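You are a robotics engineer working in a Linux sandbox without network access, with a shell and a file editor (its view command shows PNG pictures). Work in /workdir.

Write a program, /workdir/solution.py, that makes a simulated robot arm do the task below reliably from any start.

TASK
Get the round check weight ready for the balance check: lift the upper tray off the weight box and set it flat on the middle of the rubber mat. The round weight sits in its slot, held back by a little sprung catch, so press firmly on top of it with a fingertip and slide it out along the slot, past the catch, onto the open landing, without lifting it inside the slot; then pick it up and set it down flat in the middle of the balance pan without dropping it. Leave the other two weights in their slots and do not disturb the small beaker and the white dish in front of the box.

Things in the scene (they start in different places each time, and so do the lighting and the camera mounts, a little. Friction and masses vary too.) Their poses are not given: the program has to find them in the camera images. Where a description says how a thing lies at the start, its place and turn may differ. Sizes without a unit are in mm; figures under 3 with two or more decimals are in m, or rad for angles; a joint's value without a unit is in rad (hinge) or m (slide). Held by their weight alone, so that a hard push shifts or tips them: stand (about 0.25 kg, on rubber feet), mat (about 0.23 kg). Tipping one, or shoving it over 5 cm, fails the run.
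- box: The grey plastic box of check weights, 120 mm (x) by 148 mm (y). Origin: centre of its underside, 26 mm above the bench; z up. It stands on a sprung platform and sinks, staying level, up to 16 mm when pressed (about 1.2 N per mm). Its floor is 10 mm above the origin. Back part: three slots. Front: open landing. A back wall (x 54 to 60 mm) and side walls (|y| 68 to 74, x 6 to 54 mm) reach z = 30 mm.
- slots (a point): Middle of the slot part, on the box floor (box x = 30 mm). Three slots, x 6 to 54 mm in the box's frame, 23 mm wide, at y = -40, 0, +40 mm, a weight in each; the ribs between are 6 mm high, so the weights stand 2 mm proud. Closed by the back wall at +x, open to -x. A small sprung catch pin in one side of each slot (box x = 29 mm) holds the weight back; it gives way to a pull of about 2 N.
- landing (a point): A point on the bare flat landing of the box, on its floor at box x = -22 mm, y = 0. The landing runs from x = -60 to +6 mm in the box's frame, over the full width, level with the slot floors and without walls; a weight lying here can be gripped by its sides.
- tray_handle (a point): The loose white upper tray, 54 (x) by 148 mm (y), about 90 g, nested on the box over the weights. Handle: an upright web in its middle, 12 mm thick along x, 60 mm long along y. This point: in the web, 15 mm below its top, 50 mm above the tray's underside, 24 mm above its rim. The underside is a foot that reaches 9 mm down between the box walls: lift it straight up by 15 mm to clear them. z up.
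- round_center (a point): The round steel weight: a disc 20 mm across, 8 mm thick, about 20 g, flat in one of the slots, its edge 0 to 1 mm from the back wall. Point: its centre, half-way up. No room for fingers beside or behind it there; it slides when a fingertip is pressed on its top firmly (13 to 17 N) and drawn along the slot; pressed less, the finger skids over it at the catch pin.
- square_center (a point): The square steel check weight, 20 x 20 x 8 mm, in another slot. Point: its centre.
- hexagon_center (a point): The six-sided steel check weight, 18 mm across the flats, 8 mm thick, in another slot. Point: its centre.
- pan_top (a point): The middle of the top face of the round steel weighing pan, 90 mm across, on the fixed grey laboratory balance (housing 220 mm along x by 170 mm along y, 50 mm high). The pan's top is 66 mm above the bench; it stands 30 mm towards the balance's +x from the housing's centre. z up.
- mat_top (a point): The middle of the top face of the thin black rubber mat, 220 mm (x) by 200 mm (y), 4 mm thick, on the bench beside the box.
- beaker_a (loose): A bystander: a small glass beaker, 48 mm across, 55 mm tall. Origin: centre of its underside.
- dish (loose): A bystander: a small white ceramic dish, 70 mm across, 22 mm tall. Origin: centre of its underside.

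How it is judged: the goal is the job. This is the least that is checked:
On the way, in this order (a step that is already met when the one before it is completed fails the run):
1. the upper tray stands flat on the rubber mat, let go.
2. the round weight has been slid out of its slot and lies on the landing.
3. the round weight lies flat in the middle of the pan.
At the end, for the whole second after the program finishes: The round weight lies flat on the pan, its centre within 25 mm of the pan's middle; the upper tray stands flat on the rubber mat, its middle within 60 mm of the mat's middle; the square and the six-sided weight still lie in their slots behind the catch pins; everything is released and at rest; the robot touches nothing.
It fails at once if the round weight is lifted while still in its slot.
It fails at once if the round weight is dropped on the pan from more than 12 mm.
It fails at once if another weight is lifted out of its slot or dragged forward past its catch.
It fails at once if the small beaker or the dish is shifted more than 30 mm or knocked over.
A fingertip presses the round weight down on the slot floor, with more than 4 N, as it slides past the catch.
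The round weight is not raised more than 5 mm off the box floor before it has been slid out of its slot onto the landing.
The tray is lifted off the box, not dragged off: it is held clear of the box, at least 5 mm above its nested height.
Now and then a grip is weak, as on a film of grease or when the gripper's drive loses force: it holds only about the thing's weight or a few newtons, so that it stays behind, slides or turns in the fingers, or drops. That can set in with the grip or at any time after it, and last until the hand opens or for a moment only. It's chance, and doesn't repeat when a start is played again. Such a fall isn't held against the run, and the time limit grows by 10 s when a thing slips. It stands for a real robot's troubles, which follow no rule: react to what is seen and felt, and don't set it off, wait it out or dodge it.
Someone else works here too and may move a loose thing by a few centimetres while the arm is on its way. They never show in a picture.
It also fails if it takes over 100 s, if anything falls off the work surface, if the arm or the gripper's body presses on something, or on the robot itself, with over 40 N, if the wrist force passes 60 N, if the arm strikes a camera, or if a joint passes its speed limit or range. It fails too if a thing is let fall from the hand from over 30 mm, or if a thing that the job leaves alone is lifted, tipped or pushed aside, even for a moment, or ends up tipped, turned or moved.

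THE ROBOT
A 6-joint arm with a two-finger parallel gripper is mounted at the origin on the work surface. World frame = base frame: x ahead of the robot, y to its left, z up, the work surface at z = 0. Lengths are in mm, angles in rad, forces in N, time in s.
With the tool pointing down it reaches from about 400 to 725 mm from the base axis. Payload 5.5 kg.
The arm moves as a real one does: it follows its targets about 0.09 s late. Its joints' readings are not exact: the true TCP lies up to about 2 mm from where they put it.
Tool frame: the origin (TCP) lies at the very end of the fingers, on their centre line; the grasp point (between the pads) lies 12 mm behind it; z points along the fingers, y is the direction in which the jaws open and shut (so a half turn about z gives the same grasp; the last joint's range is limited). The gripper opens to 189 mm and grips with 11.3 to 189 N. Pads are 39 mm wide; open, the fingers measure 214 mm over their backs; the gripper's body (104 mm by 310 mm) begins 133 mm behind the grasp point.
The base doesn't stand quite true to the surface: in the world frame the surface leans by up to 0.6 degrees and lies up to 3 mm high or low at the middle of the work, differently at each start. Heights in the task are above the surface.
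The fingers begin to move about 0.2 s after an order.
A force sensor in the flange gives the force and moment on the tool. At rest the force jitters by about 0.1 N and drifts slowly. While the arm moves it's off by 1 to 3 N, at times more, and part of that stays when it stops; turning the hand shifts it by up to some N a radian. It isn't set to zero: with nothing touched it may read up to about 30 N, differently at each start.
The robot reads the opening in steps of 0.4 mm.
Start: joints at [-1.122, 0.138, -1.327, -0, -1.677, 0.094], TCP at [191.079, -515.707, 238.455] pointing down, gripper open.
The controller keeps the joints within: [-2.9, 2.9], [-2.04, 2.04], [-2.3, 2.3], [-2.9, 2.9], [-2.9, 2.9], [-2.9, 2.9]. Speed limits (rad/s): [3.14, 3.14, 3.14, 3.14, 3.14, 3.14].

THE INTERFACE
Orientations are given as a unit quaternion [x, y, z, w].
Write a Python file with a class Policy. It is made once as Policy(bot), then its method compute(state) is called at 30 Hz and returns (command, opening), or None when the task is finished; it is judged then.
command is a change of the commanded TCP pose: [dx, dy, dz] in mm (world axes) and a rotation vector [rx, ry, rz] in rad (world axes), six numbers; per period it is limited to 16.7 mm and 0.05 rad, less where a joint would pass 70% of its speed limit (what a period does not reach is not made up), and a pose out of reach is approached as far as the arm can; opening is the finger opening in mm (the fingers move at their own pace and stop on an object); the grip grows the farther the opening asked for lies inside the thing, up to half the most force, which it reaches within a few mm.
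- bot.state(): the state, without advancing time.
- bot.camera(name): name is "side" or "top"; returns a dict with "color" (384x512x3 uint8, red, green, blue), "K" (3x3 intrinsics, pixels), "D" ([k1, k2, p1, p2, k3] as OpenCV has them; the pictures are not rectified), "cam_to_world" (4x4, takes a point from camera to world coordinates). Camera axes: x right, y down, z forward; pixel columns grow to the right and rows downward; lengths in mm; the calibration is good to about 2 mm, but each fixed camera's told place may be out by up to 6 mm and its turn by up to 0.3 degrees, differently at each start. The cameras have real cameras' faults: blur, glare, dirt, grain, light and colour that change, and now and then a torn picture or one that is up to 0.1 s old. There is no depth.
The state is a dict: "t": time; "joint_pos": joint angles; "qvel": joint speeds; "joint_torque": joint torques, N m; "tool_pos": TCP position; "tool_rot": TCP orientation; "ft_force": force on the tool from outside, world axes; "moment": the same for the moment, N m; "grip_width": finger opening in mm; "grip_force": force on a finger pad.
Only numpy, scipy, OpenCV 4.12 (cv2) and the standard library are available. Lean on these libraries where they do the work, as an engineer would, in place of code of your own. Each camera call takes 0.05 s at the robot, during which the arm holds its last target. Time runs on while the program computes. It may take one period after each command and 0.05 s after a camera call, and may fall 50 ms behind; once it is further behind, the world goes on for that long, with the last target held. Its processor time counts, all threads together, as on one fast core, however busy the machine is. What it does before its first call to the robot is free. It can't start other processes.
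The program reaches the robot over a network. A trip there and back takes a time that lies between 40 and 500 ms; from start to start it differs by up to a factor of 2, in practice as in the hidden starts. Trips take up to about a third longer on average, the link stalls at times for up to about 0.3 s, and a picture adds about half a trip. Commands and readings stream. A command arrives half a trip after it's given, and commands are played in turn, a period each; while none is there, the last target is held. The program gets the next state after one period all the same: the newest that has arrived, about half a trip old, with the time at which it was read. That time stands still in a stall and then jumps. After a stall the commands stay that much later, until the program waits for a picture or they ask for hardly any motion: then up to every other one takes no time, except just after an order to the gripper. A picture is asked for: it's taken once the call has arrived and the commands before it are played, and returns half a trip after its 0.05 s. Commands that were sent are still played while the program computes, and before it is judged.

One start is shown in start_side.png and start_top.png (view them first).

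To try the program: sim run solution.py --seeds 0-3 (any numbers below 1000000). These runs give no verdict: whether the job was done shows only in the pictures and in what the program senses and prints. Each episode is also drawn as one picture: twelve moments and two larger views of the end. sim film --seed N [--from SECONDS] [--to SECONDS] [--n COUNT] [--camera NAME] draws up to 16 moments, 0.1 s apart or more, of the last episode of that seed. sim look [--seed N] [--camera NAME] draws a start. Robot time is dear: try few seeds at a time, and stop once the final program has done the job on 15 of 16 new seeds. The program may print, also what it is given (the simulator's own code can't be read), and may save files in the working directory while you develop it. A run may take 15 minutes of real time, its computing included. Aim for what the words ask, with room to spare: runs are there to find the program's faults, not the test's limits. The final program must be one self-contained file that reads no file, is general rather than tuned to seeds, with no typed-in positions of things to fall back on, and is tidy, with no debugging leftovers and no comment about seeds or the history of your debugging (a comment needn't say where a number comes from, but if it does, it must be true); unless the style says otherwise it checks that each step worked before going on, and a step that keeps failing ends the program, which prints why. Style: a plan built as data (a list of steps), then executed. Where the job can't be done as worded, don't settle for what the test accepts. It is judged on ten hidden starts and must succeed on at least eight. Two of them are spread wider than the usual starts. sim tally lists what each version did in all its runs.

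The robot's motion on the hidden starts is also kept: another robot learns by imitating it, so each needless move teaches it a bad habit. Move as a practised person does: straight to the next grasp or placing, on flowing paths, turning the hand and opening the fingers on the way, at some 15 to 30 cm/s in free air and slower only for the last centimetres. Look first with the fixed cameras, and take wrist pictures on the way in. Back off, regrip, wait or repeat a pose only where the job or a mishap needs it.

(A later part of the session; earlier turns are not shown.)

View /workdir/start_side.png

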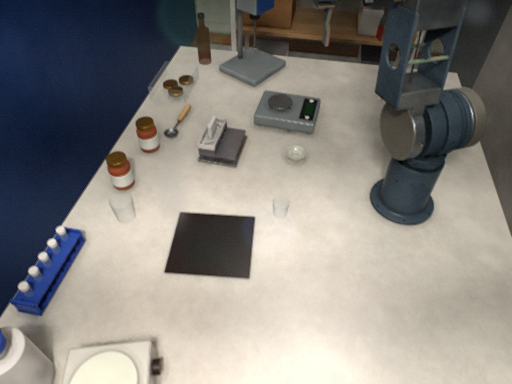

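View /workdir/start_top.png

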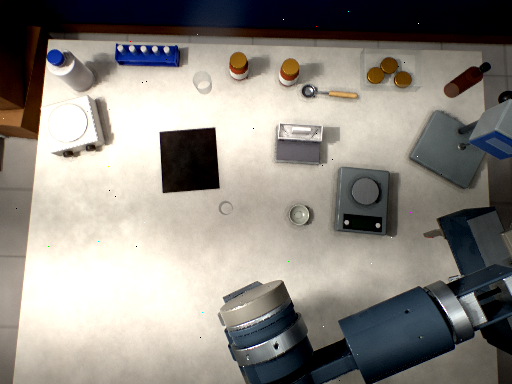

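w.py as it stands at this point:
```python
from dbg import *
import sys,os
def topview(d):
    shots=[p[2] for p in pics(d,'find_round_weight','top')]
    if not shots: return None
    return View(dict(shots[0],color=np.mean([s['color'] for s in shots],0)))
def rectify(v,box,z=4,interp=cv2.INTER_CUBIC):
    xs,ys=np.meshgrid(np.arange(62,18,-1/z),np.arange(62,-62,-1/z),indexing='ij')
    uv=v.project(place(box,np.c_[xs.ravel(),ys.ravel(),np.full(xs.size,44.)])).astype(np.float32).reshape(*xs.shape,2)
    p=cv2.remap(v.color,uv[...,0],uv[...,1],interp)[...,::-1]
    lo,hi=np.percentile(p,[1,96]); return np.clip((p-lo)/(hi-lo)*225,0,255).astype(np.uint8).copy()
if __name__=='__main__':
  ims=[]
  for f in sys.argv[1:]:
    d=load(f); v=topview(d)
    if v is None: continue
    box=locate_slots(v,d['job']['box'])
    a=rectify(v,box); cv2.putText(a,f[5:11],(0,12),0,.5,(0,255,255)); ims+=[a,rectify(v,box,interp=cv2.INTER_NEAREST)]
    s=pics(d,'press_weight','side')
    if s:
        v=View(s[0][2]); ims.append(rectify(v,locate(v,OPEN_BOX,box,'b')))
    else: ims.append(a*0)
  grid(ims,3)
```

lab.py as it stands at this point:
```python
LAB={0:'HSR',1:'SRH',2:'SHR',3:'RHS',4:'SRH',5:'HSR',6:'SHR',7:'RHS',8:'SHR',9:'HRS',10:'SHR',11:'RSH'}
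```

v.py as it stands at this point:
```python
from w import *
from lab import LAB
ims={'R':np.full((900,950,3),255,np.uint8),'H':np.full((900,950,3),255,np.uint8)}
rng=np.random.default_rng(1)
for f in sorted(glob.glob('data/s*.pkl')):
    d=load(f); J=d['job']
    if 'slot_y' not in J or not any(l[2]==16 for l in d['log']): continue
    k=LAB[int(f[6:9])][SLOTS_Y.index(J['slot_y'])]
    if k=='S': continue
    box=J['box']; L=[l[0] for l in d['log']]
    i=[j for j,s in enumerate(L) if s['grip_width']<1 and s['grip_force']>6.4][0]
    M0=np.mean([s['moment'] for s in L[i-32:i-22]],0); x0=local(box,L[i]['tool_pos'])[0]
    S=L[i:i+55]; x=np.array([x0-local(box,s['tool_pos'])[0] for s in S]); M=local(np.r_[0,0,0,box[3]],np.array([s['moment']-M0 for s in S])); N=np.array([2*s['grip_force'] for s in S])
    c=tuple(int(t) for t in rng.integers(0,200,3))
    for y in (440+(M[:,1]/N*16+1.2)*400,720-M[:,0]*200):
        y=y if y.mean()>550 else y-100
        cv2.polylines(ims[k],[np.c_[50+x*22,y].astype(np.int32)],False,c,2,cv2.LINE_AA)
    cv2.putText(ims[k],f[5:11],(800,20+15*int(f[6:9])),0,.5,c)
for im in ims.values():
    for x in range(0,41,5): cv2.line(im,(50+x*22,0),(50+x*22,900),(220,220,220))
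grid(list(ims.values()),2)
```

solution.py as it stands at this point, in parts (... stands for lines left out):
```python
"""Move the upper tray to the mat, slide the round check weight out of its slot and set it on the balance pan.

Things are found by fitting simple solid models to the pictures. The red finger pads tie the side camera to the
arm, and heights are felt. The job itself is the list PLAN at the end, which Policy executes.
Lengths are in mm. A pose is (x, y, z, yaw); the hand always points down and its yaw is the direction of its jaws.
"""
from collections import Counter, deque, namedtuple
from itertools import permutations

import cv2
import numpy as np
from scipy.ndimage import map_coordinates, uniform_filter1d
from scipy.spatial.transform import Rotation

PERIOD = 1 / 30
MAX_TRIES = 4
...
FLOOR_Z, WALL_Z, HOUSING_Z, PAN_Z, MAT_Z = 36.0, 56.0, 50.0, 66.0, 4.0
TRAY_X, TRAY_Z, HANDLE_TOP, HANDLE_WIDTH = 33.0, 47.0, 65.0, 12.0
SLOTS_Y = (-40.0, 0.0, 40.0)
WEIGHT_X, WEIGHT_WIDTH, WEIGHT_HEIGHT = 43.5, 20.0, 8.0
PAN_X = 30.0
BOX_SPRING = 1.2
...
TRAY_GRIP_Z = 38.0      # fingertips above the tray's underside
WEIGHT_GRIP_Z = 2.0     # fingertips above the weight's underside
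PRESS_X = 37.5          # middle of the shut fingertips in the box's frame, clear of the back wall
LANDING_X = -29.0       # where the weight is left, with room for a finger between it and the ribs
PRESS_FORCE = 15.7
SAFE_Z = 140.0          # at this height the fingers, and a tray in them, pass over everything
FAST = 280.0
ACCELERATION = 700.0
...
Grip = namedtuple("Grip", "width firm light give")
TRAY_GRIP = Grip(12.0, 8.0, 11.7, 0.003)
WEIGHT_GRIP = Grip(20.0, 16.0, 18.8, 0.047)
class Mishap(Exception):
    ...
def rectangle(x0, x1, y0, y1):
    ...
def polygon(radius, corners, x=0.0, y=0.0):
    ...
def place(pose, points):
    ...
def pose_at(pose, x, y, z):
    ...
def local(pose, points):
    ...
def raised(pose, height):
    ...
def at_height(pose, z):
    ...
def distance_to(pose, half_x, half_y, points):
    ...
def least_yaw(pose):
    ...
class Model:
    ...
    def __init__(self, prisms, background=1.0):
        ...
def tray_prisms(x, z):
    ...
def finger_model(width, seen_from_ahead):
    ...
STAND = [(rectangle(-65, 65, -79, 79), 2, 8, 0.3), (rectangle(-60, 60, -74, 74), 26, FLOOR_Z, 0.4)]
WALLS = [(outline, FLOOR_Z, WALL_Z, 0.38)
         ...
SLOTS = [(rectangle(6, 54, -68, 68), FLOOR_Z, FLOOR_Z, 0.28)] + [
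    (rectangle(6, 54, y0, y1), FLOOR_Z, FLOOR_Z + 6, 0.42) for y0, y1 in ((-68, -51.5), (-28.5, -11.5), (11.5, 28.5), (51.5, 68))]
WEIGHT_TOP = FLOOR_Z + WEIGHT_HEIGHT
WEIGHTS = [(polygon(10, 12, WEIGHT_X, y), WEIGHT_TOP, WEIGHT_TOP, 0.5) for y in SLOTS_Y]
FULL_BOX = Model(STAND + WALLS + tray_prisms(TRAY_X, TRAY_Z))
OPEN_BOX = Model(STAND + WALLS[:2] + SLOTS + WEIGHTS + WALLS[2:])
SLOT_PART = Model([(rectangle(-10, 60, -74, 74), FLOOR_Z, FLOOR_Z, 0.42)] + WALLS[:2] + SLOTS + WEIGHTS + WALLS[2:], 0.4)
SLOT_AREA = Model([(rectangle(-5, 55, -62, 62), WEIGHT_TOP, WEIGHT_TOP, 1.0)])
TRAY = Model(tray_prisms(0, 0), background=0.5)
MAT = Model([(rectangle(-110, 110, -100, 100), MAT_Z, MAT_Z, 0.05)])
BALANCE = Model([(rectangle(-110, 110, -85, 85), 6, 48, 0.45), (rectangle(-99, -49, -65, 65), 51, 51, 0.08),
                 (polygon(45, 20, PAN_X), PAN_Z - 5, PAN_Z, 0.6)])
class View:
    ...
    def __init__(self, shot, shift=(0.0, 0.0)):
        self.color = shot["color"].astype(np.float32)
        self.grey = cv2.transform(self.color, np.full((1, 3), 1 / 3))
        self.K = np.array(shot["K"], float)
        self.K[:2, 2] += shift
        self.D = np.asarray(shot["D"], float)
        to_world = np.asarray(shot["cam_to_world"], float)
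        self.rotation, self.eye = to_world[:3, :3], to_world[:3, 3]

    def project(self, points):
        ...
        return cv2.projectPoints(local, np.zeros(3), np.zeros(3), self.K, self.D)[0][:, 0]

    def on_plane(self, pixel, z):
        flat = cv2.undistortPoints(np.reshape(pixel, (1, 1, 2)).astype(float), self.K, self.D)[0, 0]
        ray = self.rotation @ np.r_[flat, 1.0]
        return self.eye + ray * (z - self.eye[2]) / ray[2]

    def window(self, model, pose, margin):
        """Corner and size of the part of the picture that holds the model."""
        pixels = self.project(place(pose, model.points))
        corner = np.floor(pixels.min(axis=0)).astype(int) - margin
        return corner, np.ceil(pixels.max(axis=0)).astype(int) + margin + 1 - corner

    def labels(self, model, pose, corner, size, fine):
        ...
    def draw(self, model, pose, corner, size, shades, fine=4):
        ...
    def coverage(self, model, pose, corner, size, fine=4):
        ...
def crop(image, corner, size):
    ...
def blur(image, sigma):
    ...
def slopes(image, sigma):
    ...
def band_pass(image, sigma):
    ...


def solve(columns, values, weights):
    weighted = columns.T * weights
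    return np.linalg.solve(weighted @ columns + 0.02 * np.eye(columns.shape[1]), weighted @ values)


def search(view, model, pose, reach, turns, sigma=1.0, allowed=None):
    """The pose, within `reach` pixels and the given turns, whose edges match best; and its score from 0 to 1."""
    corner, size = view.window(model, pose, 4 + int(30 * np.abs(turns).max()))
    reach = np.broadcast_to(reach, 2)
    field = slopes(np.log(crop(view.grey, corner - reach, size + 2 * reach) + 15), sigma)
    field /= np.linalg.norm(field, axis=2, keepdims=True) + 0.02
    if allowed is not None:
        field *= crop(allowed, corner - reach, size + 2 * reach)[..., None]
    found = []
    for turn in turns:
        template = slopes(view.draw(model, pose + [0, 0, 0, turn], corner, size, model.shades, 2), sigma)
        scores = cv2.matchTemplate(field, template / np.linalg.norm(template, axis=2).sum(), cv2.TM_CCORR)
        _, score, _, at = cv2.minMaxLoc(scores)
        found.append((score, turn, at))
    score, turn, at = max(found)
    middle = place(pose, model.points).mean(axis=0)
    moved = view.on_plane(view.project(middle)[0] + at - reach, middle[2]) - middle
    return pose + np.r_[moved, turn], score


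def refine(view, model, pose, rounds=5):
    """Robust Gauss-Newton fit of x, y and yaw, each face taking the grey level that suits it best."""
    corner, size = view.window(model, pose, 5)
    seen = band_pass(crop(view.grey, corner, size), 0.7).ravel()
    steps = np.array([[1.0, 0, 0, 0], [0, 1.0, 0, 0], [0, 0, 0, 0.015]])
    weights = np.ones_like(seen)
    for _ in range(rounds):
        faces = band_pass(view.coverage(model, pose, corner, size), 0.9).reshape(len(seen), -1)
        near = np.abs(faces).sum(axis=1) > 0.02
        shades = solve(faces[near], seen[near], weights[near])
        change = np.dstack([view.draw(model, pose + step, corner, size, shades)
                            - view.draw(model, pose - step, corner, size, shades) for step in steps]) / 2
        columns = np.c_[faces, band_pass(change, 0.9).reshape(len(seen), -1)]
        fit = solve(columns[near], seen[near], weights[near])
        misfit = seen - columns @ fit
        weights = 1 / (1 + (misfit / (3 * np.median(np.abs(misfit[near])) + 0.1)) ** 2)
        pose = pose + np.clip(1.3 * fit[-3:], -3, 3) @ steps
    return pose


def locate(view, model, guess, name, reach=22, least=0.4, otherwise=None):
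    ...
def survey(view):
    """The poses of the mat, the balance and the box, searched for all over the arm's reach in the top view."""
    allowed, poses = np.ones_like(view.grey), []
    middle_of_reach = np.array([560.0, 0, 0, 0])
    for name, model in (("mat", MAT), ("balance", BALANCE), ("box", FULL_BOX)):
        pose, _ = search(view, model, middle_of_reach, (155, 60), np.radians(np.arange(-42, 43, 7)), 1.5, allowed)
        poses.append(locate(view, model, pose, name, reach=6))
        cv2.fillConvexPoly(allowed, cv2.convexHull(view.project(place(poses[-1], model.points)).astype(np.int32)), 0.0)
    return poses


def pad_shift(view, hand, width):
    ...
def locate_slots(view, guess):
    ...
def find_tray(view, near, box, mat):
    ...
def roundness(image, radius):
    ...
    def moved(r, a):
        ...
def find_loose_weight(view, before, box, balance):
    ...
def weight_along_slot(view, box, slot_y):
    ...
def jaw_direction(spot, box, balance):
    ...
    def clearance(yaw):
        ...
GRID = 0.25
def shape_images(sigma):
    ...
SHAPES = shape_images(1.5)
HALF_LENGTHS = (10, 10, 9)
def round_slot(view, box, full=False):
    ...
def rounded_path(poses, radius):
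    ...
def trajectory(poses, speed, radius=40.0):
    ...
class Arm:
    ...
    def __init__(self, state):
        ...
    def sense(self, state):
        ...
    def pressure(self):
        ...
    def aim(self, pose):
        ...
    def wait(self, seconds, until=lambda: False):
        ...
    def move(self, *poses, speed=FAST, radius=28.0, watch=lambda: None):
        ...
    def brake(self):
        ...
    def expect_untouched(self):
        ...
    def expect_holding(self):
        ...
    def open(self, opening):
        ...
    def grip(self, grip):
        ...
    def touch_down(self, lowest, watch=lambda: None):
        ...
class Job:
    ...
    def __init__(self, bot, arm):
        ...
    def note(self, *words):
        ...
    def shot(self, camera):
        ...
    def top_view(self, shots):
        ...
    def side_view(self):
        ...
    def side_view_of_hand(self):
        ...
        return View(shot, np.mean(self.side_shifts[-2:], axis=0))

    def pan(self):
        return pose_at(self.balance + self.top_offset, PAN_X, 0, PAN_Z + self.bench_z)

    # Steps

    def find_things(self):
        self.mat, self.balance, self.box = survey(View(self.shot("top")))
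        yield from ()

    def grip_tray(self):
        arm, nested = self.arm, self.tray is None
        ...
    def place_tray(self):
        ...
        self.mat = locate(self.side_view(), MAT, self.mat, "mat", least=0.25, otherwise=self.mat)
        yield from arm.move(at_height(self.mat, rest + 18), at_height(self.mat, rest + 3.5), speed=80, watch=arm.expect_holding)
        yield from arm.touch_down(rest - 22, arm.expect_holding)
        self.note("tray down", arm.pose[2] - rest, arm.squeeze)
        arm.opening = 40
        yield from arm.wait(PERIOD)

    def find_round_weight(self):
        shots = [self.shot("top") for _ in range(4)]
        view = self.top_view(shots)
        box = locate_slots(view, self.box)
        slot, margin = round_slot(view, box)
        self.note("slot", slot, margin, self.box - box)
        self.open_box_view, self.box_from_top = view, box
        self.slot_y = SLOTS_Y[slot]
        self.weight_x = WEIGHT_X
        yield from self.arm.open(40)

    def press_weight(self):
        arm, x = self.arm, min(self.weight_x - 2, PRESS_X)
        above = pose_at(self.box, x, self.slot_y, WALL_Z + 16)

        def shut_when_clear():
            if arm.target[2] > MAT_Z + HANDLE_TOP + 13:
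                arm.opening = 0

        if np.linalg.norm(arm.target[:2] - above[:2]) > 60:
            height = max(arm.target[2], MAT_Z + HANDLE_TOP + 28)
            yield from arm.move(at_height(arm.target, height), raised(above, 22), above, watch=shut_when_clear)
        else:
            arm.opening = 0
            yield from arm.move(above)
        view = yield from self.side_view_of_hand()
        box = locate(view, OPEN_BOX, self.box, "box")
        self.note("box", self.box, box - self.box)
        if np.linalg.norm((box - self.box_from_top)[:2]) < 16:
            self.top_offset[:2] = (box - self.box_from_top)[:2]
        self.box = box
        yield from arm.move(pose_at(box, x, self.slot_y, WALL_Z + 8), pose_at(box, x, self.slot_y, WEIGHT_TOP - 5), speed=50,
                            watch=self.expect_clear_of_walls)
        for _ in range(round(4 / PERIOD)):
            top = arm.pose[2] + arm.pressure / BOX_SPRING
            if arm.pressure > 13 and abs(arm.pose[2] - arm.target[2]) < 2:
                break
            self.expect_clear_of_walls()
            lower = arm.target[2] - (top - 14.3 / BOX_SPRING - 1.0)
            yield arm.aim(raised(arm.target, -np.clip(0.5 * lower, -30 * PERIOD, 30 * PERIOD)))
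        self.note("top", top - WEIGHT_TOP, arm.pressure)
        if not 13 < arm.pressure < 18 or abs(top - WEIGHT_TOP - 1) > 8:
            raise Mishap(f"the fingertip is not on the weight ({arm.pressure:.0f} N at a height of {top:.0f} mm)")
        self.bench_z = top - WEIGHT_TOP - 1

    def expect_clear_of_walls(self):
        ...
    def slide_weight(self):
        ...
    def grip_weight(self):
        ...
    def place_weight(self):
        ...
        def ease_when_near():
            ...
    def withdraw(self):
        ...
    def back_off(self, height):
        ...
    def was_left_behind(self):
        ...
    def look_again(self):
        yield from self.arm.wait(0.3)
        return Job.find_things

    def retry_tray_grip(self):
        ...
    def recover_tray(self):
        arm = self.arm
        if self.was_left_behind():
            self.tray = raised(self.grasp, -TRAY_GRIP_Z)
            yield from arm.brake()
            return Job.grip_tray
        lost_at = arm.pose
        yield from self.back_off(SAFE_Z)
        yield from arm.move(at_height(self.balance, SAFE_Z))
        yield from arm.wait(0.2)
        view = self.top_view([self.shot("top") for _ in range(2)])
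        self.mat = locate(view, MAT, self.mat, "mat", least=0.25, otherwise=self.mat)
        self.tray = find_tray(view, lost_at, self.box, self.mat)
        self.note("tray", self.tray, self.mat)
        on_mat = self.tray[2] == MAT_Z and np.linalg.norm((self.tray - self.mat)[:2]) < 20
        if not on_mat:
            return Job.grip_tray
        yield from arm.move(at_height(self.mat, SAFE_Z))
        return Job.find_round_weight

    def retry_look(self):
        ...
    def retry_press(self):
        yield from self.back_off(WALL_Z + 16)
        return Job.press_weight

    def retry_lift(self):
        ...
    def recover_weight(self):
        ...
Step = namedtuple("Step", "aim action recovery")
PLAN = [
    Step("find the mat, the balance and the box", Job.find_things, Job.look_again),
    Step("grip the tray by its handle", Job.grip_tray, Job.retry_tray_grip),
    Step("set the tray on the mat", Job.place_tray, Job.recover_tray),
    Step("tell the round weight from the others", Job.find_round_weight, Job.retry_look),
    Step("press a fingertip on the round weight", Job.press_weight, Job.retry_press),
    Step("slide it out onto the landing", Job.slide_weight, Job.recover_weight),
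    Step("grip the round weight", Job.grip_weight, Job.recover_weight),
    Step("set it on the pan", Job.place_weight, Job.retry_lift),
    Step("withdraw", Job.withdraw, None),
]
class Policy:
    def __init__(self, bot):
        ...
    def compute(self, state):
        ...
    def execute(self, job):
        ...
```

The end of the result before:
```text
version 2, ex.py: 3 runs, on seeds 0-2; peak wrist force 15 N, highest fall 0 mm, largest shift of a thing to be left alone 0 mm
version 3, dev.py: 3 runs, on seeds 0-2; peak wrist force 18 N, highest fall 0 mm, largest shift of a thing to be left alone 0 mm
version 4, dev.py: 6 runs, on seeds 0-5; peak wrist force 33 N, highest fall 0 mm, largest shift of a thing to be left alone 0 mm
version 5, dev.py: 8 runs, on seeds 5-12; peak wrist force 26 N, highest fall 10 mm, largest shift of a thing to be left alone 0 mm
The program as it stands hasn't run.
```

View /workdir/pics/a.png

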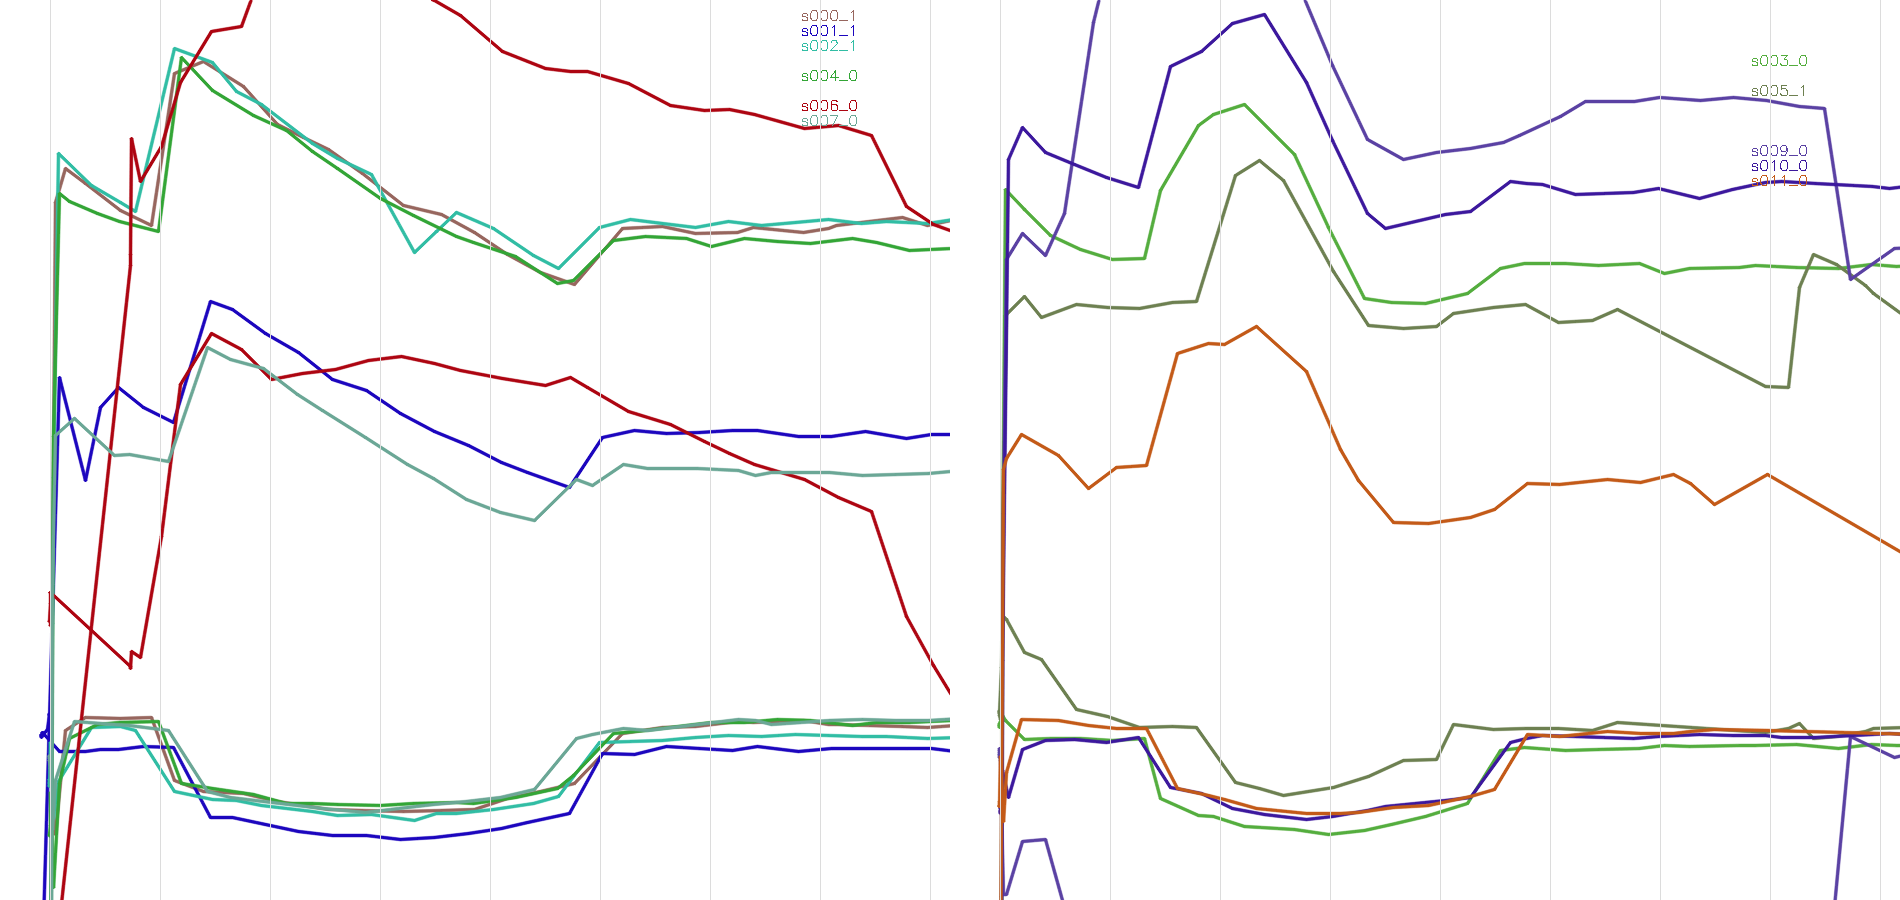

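```bash
cd /workdir; cat > feat.py <<'E'
from w import *
from lab import LAB
from scipy.special import ndtr
from scipy.optimize import least_squares
def samples():
    out=[]
    for f in sorted(glob.glob('data/s*.pkl')):
        d=load(f); s=int(f[6:9])
        if s not in LAB or not pics(d,'find_round_weight','top'): continue
        v=topview(d); g=d['job'].get('box_from_top',d['job']['box'])
        out.append((f[5:11],LAB[s],v,locate_slots(v,g),d))
    return out
def patch(view,box):
    corner, size = view.window(OPEN_BOX, box, 0)
    pixels = np.mgrid[:size[0], :size[1]].reshape(2, -1).T + corner
    rays = np.c_[cv2.undistortPoints(pixels[:, None].astype(float), view.K, view.D)[:, 0], np.ones(len(pixels))] @ view.rotation.T
    L=local(box,view.eye + rays * (WEIGHT_TOP - view.eye[2]) / rays[:, 2:])
    return L[:,0],L[:,1],view.grey[pixels[:, 1], pixels[:, 0]]
def feats(view,box,sig=1.5):
    X,Y,G=patch(view,box); F=[]
    for m in SLOTS_Y:
        k=(X>29)&(X<56.5)&(abs(Y-m)<15); x,y,g=X[k],Y[k]-m,G[k]
        core=np.hypot(x-43.5,y)<7.5; level=np.median(g[core]); spread=level-np.percentile(g,10)
        gc=np.minimum(g,level+.15*spread)
        wall = ndtr((x - 54) / sig)
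        ground = np.c_[np.ones_like(x), wall, ndtr((y - 11.5) / sig) * (1 - wall), ndtr((-y - 11.5) / sig) * (1 - wall), ndtr((31 - x) / sig) * ndtr((11.5 - np.abs(y)) / sig)]
        def res(p,n):
            d=(abs(x-p[0])**n+abs(y-p[1])**n)**(1/n)
            A=np.c_[ground,ndtr((p[2]-d)/sig)]
            return (gc-A@np.linalg.lstsq(A,gc,rcond=None)[0])/spread
        r=least_squares(res,[43.5,0,9.3],args=(2,)); q=least_squares(res,[43.5,0,9.3],args=(6,))
        d=np.hypot(x-r.x[0],y-r.x[1]); w=ndtr((6.8-d)/.7)
        A=np.c_[np.ones_like(x),x-43.5]; c=np.linalg.lstsq(A*w[:,None]**.5,g*w**.5,rcond=None)[0]
        rough=np.sqrt((w*(g-A@c)**2).sum()/w.sum())/spread
        mad=(w*abs(g-level)).sum()/w.sum()/spread
        F.append([r.x[0],r.x[1],r.x[2],np.log(r.cost/q.cost),np.sqrt(2*r.cost/len(x)),rough,mad,level,spread])
    return np.array(F)
if __name__=='__main__':
    for n,lab,v,box,d in samples():
        F=feats(v,box); R,H,S=[F[lab.index(c)] for c in 'RHS']
        print(n,lab,'x',F[[lab.index(c) for c in 'RHS'],0].round(1),'rad',np.array([R[2],H[2],S[2]]),'sq',np.array([R[3],H[3],S[3]]),'res',np.array([R[4],H[4]]),'rough',np.array([R[5],H[5],S[5]]),'mad',np.array([R[6],H[6]]),'lev',np.array([R[7],H[7],S[7],S[8]]).round())
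E
python3 feat.py
```

```text
s000_0 HSR x [43.2 43.8 43.5] rad [9.67 8.7  9.9 ] sq [-0.43 -0.22  0.57] res [0.13 0.13] rough [0.08 0.15 0.06] mad [0.07 0.11] lev [142. 138. 138.  93.]
s000_1 HSR x [43.9 42.9 43.8] rad [9.59 8.49 9.73] sq [-0.45 -0.23  0.56] res [0.13 0.13] rough [0.07 0.14 0.07] mad [0.05 0.11] lev [135. 136. 135.  93.]
s001_0 SRH x [43.5 42.7 43.2] rad [ 9.4   8.48 10.17] sq [-0.48 -0.04  0.6 ] res [0.15 0.15] rough [0.05 0.17 0.04] mad [0.03 0.12] lev [114. 123. 117.  86.]
s001_1 SRH x [43.4 42.6 43.1] rad [ 9.39  8.52 10.19] sq [-0.45 -0.04  0.79] res [0.15 0.15] rough [0.05 0.17 0.04] mad [0.03 0.12] lev [114. 122. 117.  82.]
s002_0 SHR x [43.6 42.8 42.9] rad [9.08 9.36 9.75] sq [-0.28 -0.14  0.28] res [0.13 0.19] rough [0.08 0.76 0.1 ] mad [0.06 0.41] lev [63. 60. 53. 49.]
s002_1 SHR x [43.2 42.6 42.9] rad [9.13 9.43 9.77] sq [-0.28 -0.16  0.27] res [0.13 0.2 ] rough [0.08 0.77 0.11] mad [0.07 0.39] lev [66. 60. 57. 52.]
s003_0 RHS x [43.6 43.6 44.2] rad [ 9.53  9.14 10.02] sq [-0.28 -0.04  0.27] res [0.2  0.23] rough [0.08 0.2  0.06] mad [0.14 0.16] lev [122. 130. 159. 107.]
s004_0 SRH x [43.5 42.5 43.4] rad [ 9.29  8.25 10.23] sq [-0.42 -0.35  0.69] res [0.1  0.14] rough [0.06 0.49 0.05] mad [0.04 0.45] lev [ 98.  75. 110.  88.]
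s005_1 HSR x [43.8 43.3 43.1] rad [9.2  9.69 9.67] sq [-0.68 -0.24  0.41] res [0.1  0.16] rough [0.03 0.15 0.04] mad [0.03 0.11] lev [89. 69. 90. 77.]
s006_0 SHR x [43.2 43.2 43.9] rad [ 9.51  8.8  10.56] sq [-0.33 -0.4   0.37] res [0.14 0.15] rough [0.08 0.31 0.08] mad [0.08 0.25] lev [70. 81. 79. 68.]
s007_0 RHS x [43.6 44.9 42.8] rad [9.08 8.22 9.96] sq [-0.24 -0.48  0.07] res [0.16 0.1 ] rough [0.11 0.15 0.12] mad [0.16 0.13] lev [202. 221. 242. 217.]
s008_0 SHR x [43.6 42.5 43.3] rad [ 9.43  8.59 10.37] sq [-0.55 -0.28  0.9 ] res [0.1  0.13] rough [0.04 0.33 0.03] mad [0.03 0.24] lev [104. 111. 111. 100.]
s009_0 HRS x [43.3 42.3 43. ] rad [9.65 9.6  9.79] sq [-0.39 -0.41  0.4 ] res [0.11 0.17] rough [0.08 0.23 0.08] mad [0.07 0.17] lev [177. 163. 165. 101.]
s010_0 SHR x [43.4 41.9 43.6] rad [9.52 9.06 9.99] sq [-0.33 -0.29  0.45] res [0.18 0.19] rough [0.23 0.13 0.04] mad [0.12 0.1 ] lev [137. 117. 120.  82.]
s011_0 RSH x [43.7 42.5 43.7] rad [10.08  9.26 10.96] sq [-0.5  -0.38  0.62] res [0.17 0.15] rough [0.   0.02 0.  ] mad [0. 0.] lev [255. 255. 255. 101.]
```

```bash
cd /workdir; cat > v.py <<'E'
from w import *
for f in ['data/s006_0.pkl','data/s009_0.pkl']:
    d=load(f); J=d['job']; box=J['box']; L=d['log']
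    i=[j for j,s in enumerate(L) if s[0]['grip_width']<1 and s[0]['grip_force']>6.4][0]
    M0=np.mean([s[0]['moment'] for s in L[i-32:i-22]],0); print(f,box)
    for st,p,o in L[i-24:i+42:2]: print(round(st['t'],2),local(box,st['tool_pos']),local(box,p),local(np.r_[0,0,0,box[3]],st['moment']-M0),round(2*st['grip_force'],1))
E
python3 v.py
```

```text
data/s006_0.pkl [545.15 -31.67   0.    -0.1 ]
13.58 [37.45 40.58 68.09] [37.48 40.01 57.16] [-0.01  0.01  0.02] 0.0
13.65 [37.45 40.58 64.74] [37.5  40.   53.82] [0.01 0.02 0.01] 0.0
13.7 [37.43 40.58 62.16] [37.5  40.   50.49] [0.   0.02 0.01] 0.0
13.78 [37.41 40.58 58.34] [37.5  40.   47.16] [0.02 0.04 0.02] 0.0
13.85 [37.41 40.58 54.58] [37.5  40.   43.83] [ 0.02 -0.    0.  ] 0.0
13.92 [37.43 40.58 51.26] [37.5  40.   41.02] [-0.01 -0.    0.01] 0.0
13.98 [37.43 40.58 47.94] [37.5  40.   39.42] [ 0.02  0.01 -0.02] 0.0
14.05 [37.5  40.51 44.9 ] [37.5 40.  39. ] [0.29 0.23 0.01] 5.1
14.11 [37.62 40.39 42.73] [37.5  40.   37.04] [0.38 0.35 0.  ] 7.5
14.18 [37.7  40.31 40.68] [37.5  40.   35.97] [ 0.51  0.45 -0.  ] 9.3
14.25 [37.74 40.28 39.86] [37.5  40.   35.49] [ 0.41  0.58 -0.  ] 10.1
14.32 [37.79 40.27 38.61] [37.5  40.   35.56] [ 0.42  0.78 -0.01] 11.9
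14.38 [37.79 40.27 37.39] [37.38 40.   35.47] [ 0.47  0.8  -0.03] 13.0
14.44 [37.79 40.27 36.81] [36.47 40.   35.35] [ 0.49  0.82 -0.  ] 13.4
14.52 [37.79 40.27 36.68] [34.37 40.01 35.23] [ 0.49  0.89 -0.  ] 13.4
14.58 [37.76 40.26 36.63] [31.49 40.02 35.12] [0.58 0.6  0.  ] 13.7
14.59 [37.75 40.26 36.57] [28.49 40.03 35.03] [0.64 0.4  0.01] 13.9
14.59 [37.75 40.26 36.57] [25.49 40.04 34.94] [0.64 0.4  0.01] 13.9
14.59 [37.75 40.26 36.57] [22.49 40.06 34.85] [0.64 0.4  0.01] 13.9
14.84 [34.14 39.53 34.13] [19.49 40.07 34.83] [ 0.27 -1.43  0.01] 16.5
14.92 [34.11 39.52 34.07] [16.49 40.08 34.87] [ 0.34 -1.76  0.  ] 16.5
14.98 [32.72 39.28 33.97] [13.49 40.09 34.91] [ 0.92 -1.75  0.03] 16.6
15.05 [30.43 38.86 34.04] [10.49 40.1  34.96] [ 1.93 -2.03  0.09] 16.5
15.12 [27.71 38.47 34.09] [ 7.49 40.11 35.  ] [ 1.7  -2.26  0.05] 16.5
15.18 [24.83 38.32 34.08] [ 4.49 40.12 35.04] [ 1.75 -2.22  0.06] 16.6
15.25 [21.82 38.25 34.09] [ 1.49 40.13 35.08] [ 1.82 -2.16  0.06] 16.6
15.31 [19.15 38.23 34.12] [-1.51 40.14 35.13] [ 1.75 -2.08  0.07] 16.6
15.39 [15.29 38.2  34.16] [-4.51 40.15 35.17] [ 1.67 -1.95  0.05] 16.6
15.43 [13.38 38.2  34.18] [-7.51 40.17 35.22] [ 1.66 -1.94  0.03] 16.6
15.52 [ 9.57 38.18 34.23] [-10.51  40.18  35.26] [ 1.48 -1.85  0.08] 16.6
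15.57 [ 6.91 38.17 34.27] [-13.51  40.19  35.3 ] [ 1.33 -1.84  0.07] 16.6
15.65 [ 3.48 38.15 34.31] [-16.51  40.2   35.35] [ 1.2  -1.79  0.05] 16.5
15.72 [ 0.43 38.13 34.35] [-19.51  40.21  35.39] [ 1.04 -1.77  0.  ] 16.5
data/s009_0.pkl [467.5  -89.42   0.     0.21]
13.54 [ 37.53 -43.06  65.01] [ 38.13 -40.3   54.56] [0.03 0.   0.  ] 0.0
13.61 [ 37.49 -42.3   61.64] [ 38.13 -40.25  51.22] [ 0.04  0.01 -0.01] 0.0
13.62 [ 37.5  -42.14  60.79] [ 38.13 -40.24  47.89] [ 0.03 -0.01  0.  ] 0.0
13.75 [ 37.68 -41.23  54.59] [ 38.13 -40.24  44.56] [ 0.03 -0.02  0.  ] 0.0
13.81 [ 37.65 -40.94  53.12] [ 38.13 -40.24  41.55] [ 0.04  0.03 -0.01] 0.0
13.88 [ 37.94 -40.79  51.1 ] [ 38.13 -40.24  39.66] [ 0.02 -0.02  0.01] 0.0
13.95 [ 38.11 -40.65  47.55] [ 38.13 -40.24  39.05] [ 0.03 -0.02  0.  ] 0.0
14.02 [ 38.08 -40.54  44.23] [ 38.13 -40.24  38.  ] [-0.14  0.03  0.  ] 5.3
14.08 [ 38.12 -40.53  41.68] [ 38.13 -40.24  36.  ] [-0.31  0.35 -0.01] 6.3
14.15 [ 38.13 -40.53  40.18] [ 38.13 -40.24  34.24] [-0.35  0.46 -0.02] 7.5
14.21 [ 38.16 -40.54  39.28] [ 38.13 -40.24  33.79] [-0.22  0.62 -0.02] 8.8
14.28 [ 38.22 -40.55  37.42] [ 38.13 -40.24  33.83] [-0.13  0.82 -0.02] 11.2
14.35 [ 38.22 -40.55  35.73] [ 38.13 -40.24  33.69] [-0.17  0.89 -0.03] 12.9
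14.41 [ 38.22 -40.55  34.97] [ 37.7  -40.24  33.57] [-0.19  0.9  -0.02] 13.3
14.48 [ 38.22 -40.55  34.8 ] [ 36.19 -40.22  33.45] [-0.15  0.97 -0.04] 13.3
14.54 [ 38.21 -40.55  34.7 ] [ 33.61 -40.2   33.34] [-0.2   0.81 -0.03] 13.6
14.62 [ 38.07 -40.51  34.04] [ 30.62 -40.17  33.27] [-0.87 -0.71 -0.01] 14.8
14.68 [ 37.18 -40.17  32.99] [ 27.62 -40.13  33.27] [-0.61 -1.44  0.  ] 15.8
14.74 [ 35.29 -39.51  32.6 ] [ 24.62 -40.1   33.28] [-0.94 -1.52  0.01] 16.0
14.82 [ 33.06 -39.2   32.62] [ 21.62 -40.07  33.29] [-1.96 -2.17  0.  ] 15.8
14.88 [ 30.63 -39.11  32.73] [ 18.62 -40.04  33.29] [-1.69 -2.17  0.  ] 15.7
14.95 [ 27.64 -38.96  32.75] [ 15.62 -40.01  33.29] [-1.7  -2.17 -0.02] 15.8
15.01 [ 25.03 -38.9   32.77] [ 12.62 -39.98  33.29] [-1.72 -2.11 -0.01] 15.8
15.08 [ 21.5  -38.82  32.76] [  9.62 -39.95  33.3 ] [-1.89 -1.69 -0.  ] 15.9
15.15 [ 18.36 -38.77  32.73] [  6.62 -39.92  33.31] [-1.89 -1.66 -0.03] 15.9
15.22 [ 15.34 -38.75  32.73] [  3.62 -39.89  33.33] [-1.8  -1.69 -0.02] 16.0
15.28 [ 12.72 -38.73  32.75] [  0.62 -39.86  33.34] [-1.68 -1.75 -0.01] 16.0
15.35 [  9.38 -38.69  32.78] [ -2.38 -39.82  33.35] [-1.56 -1.79  0.  ] 16.0
15.42 [  6.38 -38.66  32.8 ] [ -5.38 -39.79  33.37] [-1.53 -1.79  0.01] 16.0
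15.48 [  3.37 -38.63  32.83] [ -8.38 -39.76  33.38] [-1.51 -1.79 -0.01] 16.0
15.54 [  0.74 -38.61  32.85] [-11.38 -39.73  33.39] [-1.47 -1.77 -0.01] 16.0
15.61 [ -2.43 -38.41  32.75] [-14.38 -39.7   33.41] [-0.19 -1.44  0.03] 16.2
15.68 [ -5.9  -38.29  32.72] [-17.38 -39.67  33.44] [-0.13 -1.45  0.02] 16.2
```

```bash
cd /workdir; python3 - <<'E'
s=open('solution.py').read()
a=s.index('def search(view'); b=s.index('def refine(view')
s=s[:a]+'''def edge_channels(slope, soften):
    """Edge directions with their sign (two channels) and without it (two more), weak edges counting less."""
    size = np.linalg.norm(slope, axis=2) + 1e-9
    x, y = slope[..., 0] / size, slope[..., 1] / size
    return np.dstack([SIGNED * x, SIGNED * y, UNSIGNED * (x * x - y * y), UNSIGNED * 2 * x * y]) * (size / (size + soften))[..., None]


SIGNED, UNSIGNED, SOFT, TSOFT = 0.7, 0.7, 1.0, 0.1


def search(view, model, pose, reach, turns, sigma=1.0):
    """The pose, within `reach` pixels and the given turns, whose edges match best; and its score from 0 to 1."""
    corner, size = view.window(model, pose, 4 + int(30 * np.abs(turns).max()))
    reach = np.broadcast_to(reach, 2)
    slope = slopes(np.log(crop(view.grey, corner - reach, size + 2 * reach) + 15), sigma)
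    field = edge_channels(slope, SOFT * (0.004 + np.median(np.linalg.norm(slope, axis=2))))
    field *= crop(view.clear, corner - reach, size + 2 * reach)[..., None]
    found = []
    for turn in turns:
        template = edge_channels(slopes(view.draw(model, pose + [0, 0, 0, turn], corner, size, model.shades, 2), sigma), TSOFT)
        scores = cv2.matchTemplate(field, template / np.linalg.norm(template, axis=2).sum(), cv2.TM_CCORR)
        _, score, _, at = cv2.minMaxLoc(scores)
        found.append((score, turn, at))
    score, turn, at = max(found)
    middle = place(pose, model.points).mean(axis=0)
    moved = view.on_plane(view.project(middle)[0] + at - reach, middle[2]) - middle
    return pose + np.r_[moved, turn], score


'''+s[b:]
s=s.replace('''        self.K = np.array(shot["K"], float)''','''        self.clear = np.ones_like(self.grey)
        self.K = np.array(shot["K"], float)''')
s=s.replace('''    def window(self, model, pose, margin):''','''    def ignore(self, points):
        """Leave the part of the picture that these points span out of all later fits."""
        cv2.fillConvexPoly(self.clear, cv2.convexHull(np.round(self.project(points)).astype(np.int32)), 0.0)

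    def ignore_hand(self, hand, width):
        for side in (-1, 1):
            self.ignore(place(hand, list(product(side * (width / 2 + np.array([-2, 17])), (-22, 22), (-3, 50)))))
            self.ignore(place(hand, list(product(side * (width / 2 + np.array([0, 28])), (-22, 22), (55, 145)))))
        self.ignore(place(hand, list(product((-20, 20), (-85, 85), (135, 200)))))
        self.ignore(place(hand, list(product((-158, 158), (-55, 55), (145, 300)))))

    def window(self, model, pose, margin):''')
s=s.replace("from itertools import permutations","from itertools import permutations, product")
s=s.replace('''    weights = np.ones_like(seen)
''','''    clear = cv2.erode(crop(view.clear, corner, size), np.ones((3, 3))).ravel() > 0.5
    weights = np.ones_like(seen)
''').replace("near = np.abs(faces).sum(axis=1) > 0.02","near = clear & (np.abs(faces).sum(axis=1) > 0.02)")
s=s.replace('''    allowed, poses = np.ones_like(view.grey), []
''','''    poses = []
''').replace(", 1.5, allowed)",", 1.5)").replace('''        cv2.fillConvexPoly(allowed, cv2.convexHull(view.project(place(poses[-1], model.points)).astype(np.int32)), 0.0)''','''        view.ignore(place(poses[-1], model.points))''')
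open('solution.py','w').write(s)
E
cat > ev.py <<'E'
from w import *
import solution as S, itertools
def cases():
    C=[]
    for f in sorted(glob.glob('data/s*.pkl')):
        d=load(f); c={'name':f[5:11],'top':pics(d,'find_things','top')[0][2],'job':d['job']}
        for k,tag in (('grip','grip_tray'),('press','press_weight')):
            P=pics(d,tag,'side')
            if P:
                p=P[0]; sh=pad_shift(View(p[2]),hp(p[3]),p[3]['grip_width']); v=View(p[2],sh if sh is not None else 0); v.ignore_hand(hp(p[3]),p[3]['grip_width']); c[k]=v; c[k+'_p']=p; c[k+'_sh']=sh
        c['open']=topview(d); C.append(c)
    return C
T=np.radians([-12,-8,-4,0,4,8,12])
if __name__=='__main__':
  C=cases()
  for c in C:
    g=c['job']['box'].copy()
    if c['name']=='s008_0': g=np.array([494,1,0,.2])
    if c['name']=='s012_0': g=np.array([586,156,0,-.23])
    c['truth']=refine(c['grip'],FULL_BOX,search(c['grip'],FULL_BOX,g,2,T[2:5])[0])
    c['ttop']=refine(View(c['top']),FULL_BOX,search(View(c['top']),FULL_BOX,c['truth'],4,T[3:4])[0])
  def margin(v,m,t,reach,turns,sig=1.):
    p,s=search(v,m,t,reach,turns,sig); return np.linalg.norm((p-t)[:2]),s
  for sg,us,so,ts in [(1,0,1,1),(.7,.7,1,.1),(.7,.7,2,.1),(.7,.7,1,.03),(.5,.87,1,.1),(.5,.87,2,.03),(0,1,1,.1),(0,1,2,.03)]:
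    S.SIGNED,S.UNSIGNED,S.SOFT,S.TSOFT=sg,us,so,ts; print(sg,us,so,ts)
    for k,m in (('top',FULL_BOX),('grip',FULL_BOX),('open',OPEN_BOX),('press',OPEN_BOX)):
        r=np.array([margin(View(c[k]) if k=='top' else c[k],m,c['ttop'] if k in('top','open') else c['truth'],22,T) for c in C if c.get(k) is not None])
        print('  ',k,r[:,0].round().astype(int),'score min/med',r[:,1].min().round(2),np.median(r[:,1]).round(2))
E
python3 ev.py
```

```text
1 0 1 1
   top [ 5  5  0  0  3  3  7  0  0  0  0  0  0  3  4 65  3] score min/med 0.45 0.67
   grip [0 0 0 0 3 3 0 0 0 0 0 0 4 5 0 0 4] score min/med 0.33 0.72
   open [ 4  0  0  0  0  0  5  3  0  3  4  0 11  0  4] score min/med 0.59 0.77
   press [5 5 3 3 0 0 0 4 0 0 0 5 0 5 0] score min/med 0.47 0.62
0.7 0.7 1 0.1
   top [ 5  5  0  0  0  3  3  3  0  0  0  0  0  7  4 28  0] score min/med 0.37 0.58
   grip [0 0 0 0 3 3 0 0 0 0 0 0 4 5 0 0 0] score min/med 0.37 0.62
   open [ 4  0  0  0  0  0  4  3  0  3  4  0 11  4  4] score min/med 0.49 0.67
   press [5 5 3 3 0 0 0 4 0 0 0 3 0 5 0] score min/med 0.4 0.54
0.7 0.7 2 0.1
   top [5 5 0 0 0 3 3 3 0 0 0 0 0 3 4 0 0] score min/med 0.33 0.54
   grip [0 0 0 0 3 3 0 0 0 0 0 0 4 0 0 0 0] score min/med 0.33 0.55
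   open [ 4  0  0  0  0  0  4  3  0  3  4  0 11  4  0] score min/med 0.42 0.61
   press [5 5 3 3 0 0 0 4 0 0 0 3 0 5 0] score min/med 0.32 0.48
0.7 0.7 1 0.03
   top [ 4  4  0  0  0  0  3  3  0  0  0  0  0  7  4 28  0] score min/med 0.35 0.53
   grip [0 0 0 0 3 3 0 0 0 0 3 0 4 0 0 0 0] score min/med 0.34 0.56
   open [ 4  0  0  0  0  0  4  3  0  3  4  0 11  4  0] score min/med 0.44 0.62
   press [5 0 3 3 0 0 0 4 0 0 0 3 0 5 0] score min/med 0.37 0.5
0.5 0.87 1 0.1
   top [4 4 0 0 0 0 3 3 0 0 0 0 0 7 4 0 3] score min/med 0.38 0.6
   grip [0 0 0 0 0 0 0 0 0 0 0 0 4 5 0 0 0] score min/med 0.42 0.62
   open [ 4  4  0  0  0  0  4  3  0  3  4  0 11  4  4] score min/med 0.48 0.66
   press [5 5 3 3 0 0 0 4 0 0 0 3 0 5 0] score min/med 0.39 0.54
0.5 0.87 2 0.03
   top [4 4 0 0 0 0 3 3 0 0 0 0 0 7 4 5 5] score min/med 0.3 0.5
   grip [0 0 0 0 0 0 0 0 0 0 0 0 4 0 0 0 0] score min/med 0.35 0.5
   open [ 4  0  0  0  0  0  4  3  0  3  4  0 11  4  0] score min/med 0.36 0.54
   press [5 5 3 3 0 0 0 4 0 0 0 4 5 5 0] score min/med 0.3 0.43
0 1 1 0.1
   top [ 4  4  3  3  0  0  7  3  0  0  3 14  0  8  4  4 12] score min/med 0.39 0.62
   grip [0 0 0 0 0 0 0 0 0 0 0 0 4 5 0 0 3] score min/med 0.47 0.61
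   open [ 4  4  4  4  0  0  5  3  0  3  4  0 11  4  7] score min/med 0.47 0.64
   press [5 5 3 3 0 0 0 4 0 0 0 4 0 5 0] score min/med 0.39 0.53
0 1 2 0.03
   top [ 4  4  3  3  0  0  7  5  0  0  3 14  0  5  4 47 12] score min/med 0.31 0.52
   grip [0 0 0 0 0 0 0 0 0 0 0 0 5 0 0 0 3] score min/med 0.38 0.49
   open [ 4  4  4  4  0  0  5  3  0  3  4  0 11  4  7] score min/med 0.35 0.52
   press [5 5 3 3 0 0 0 4 0 0 0 4 5 5 0] score min/med 0.3 0.42
```

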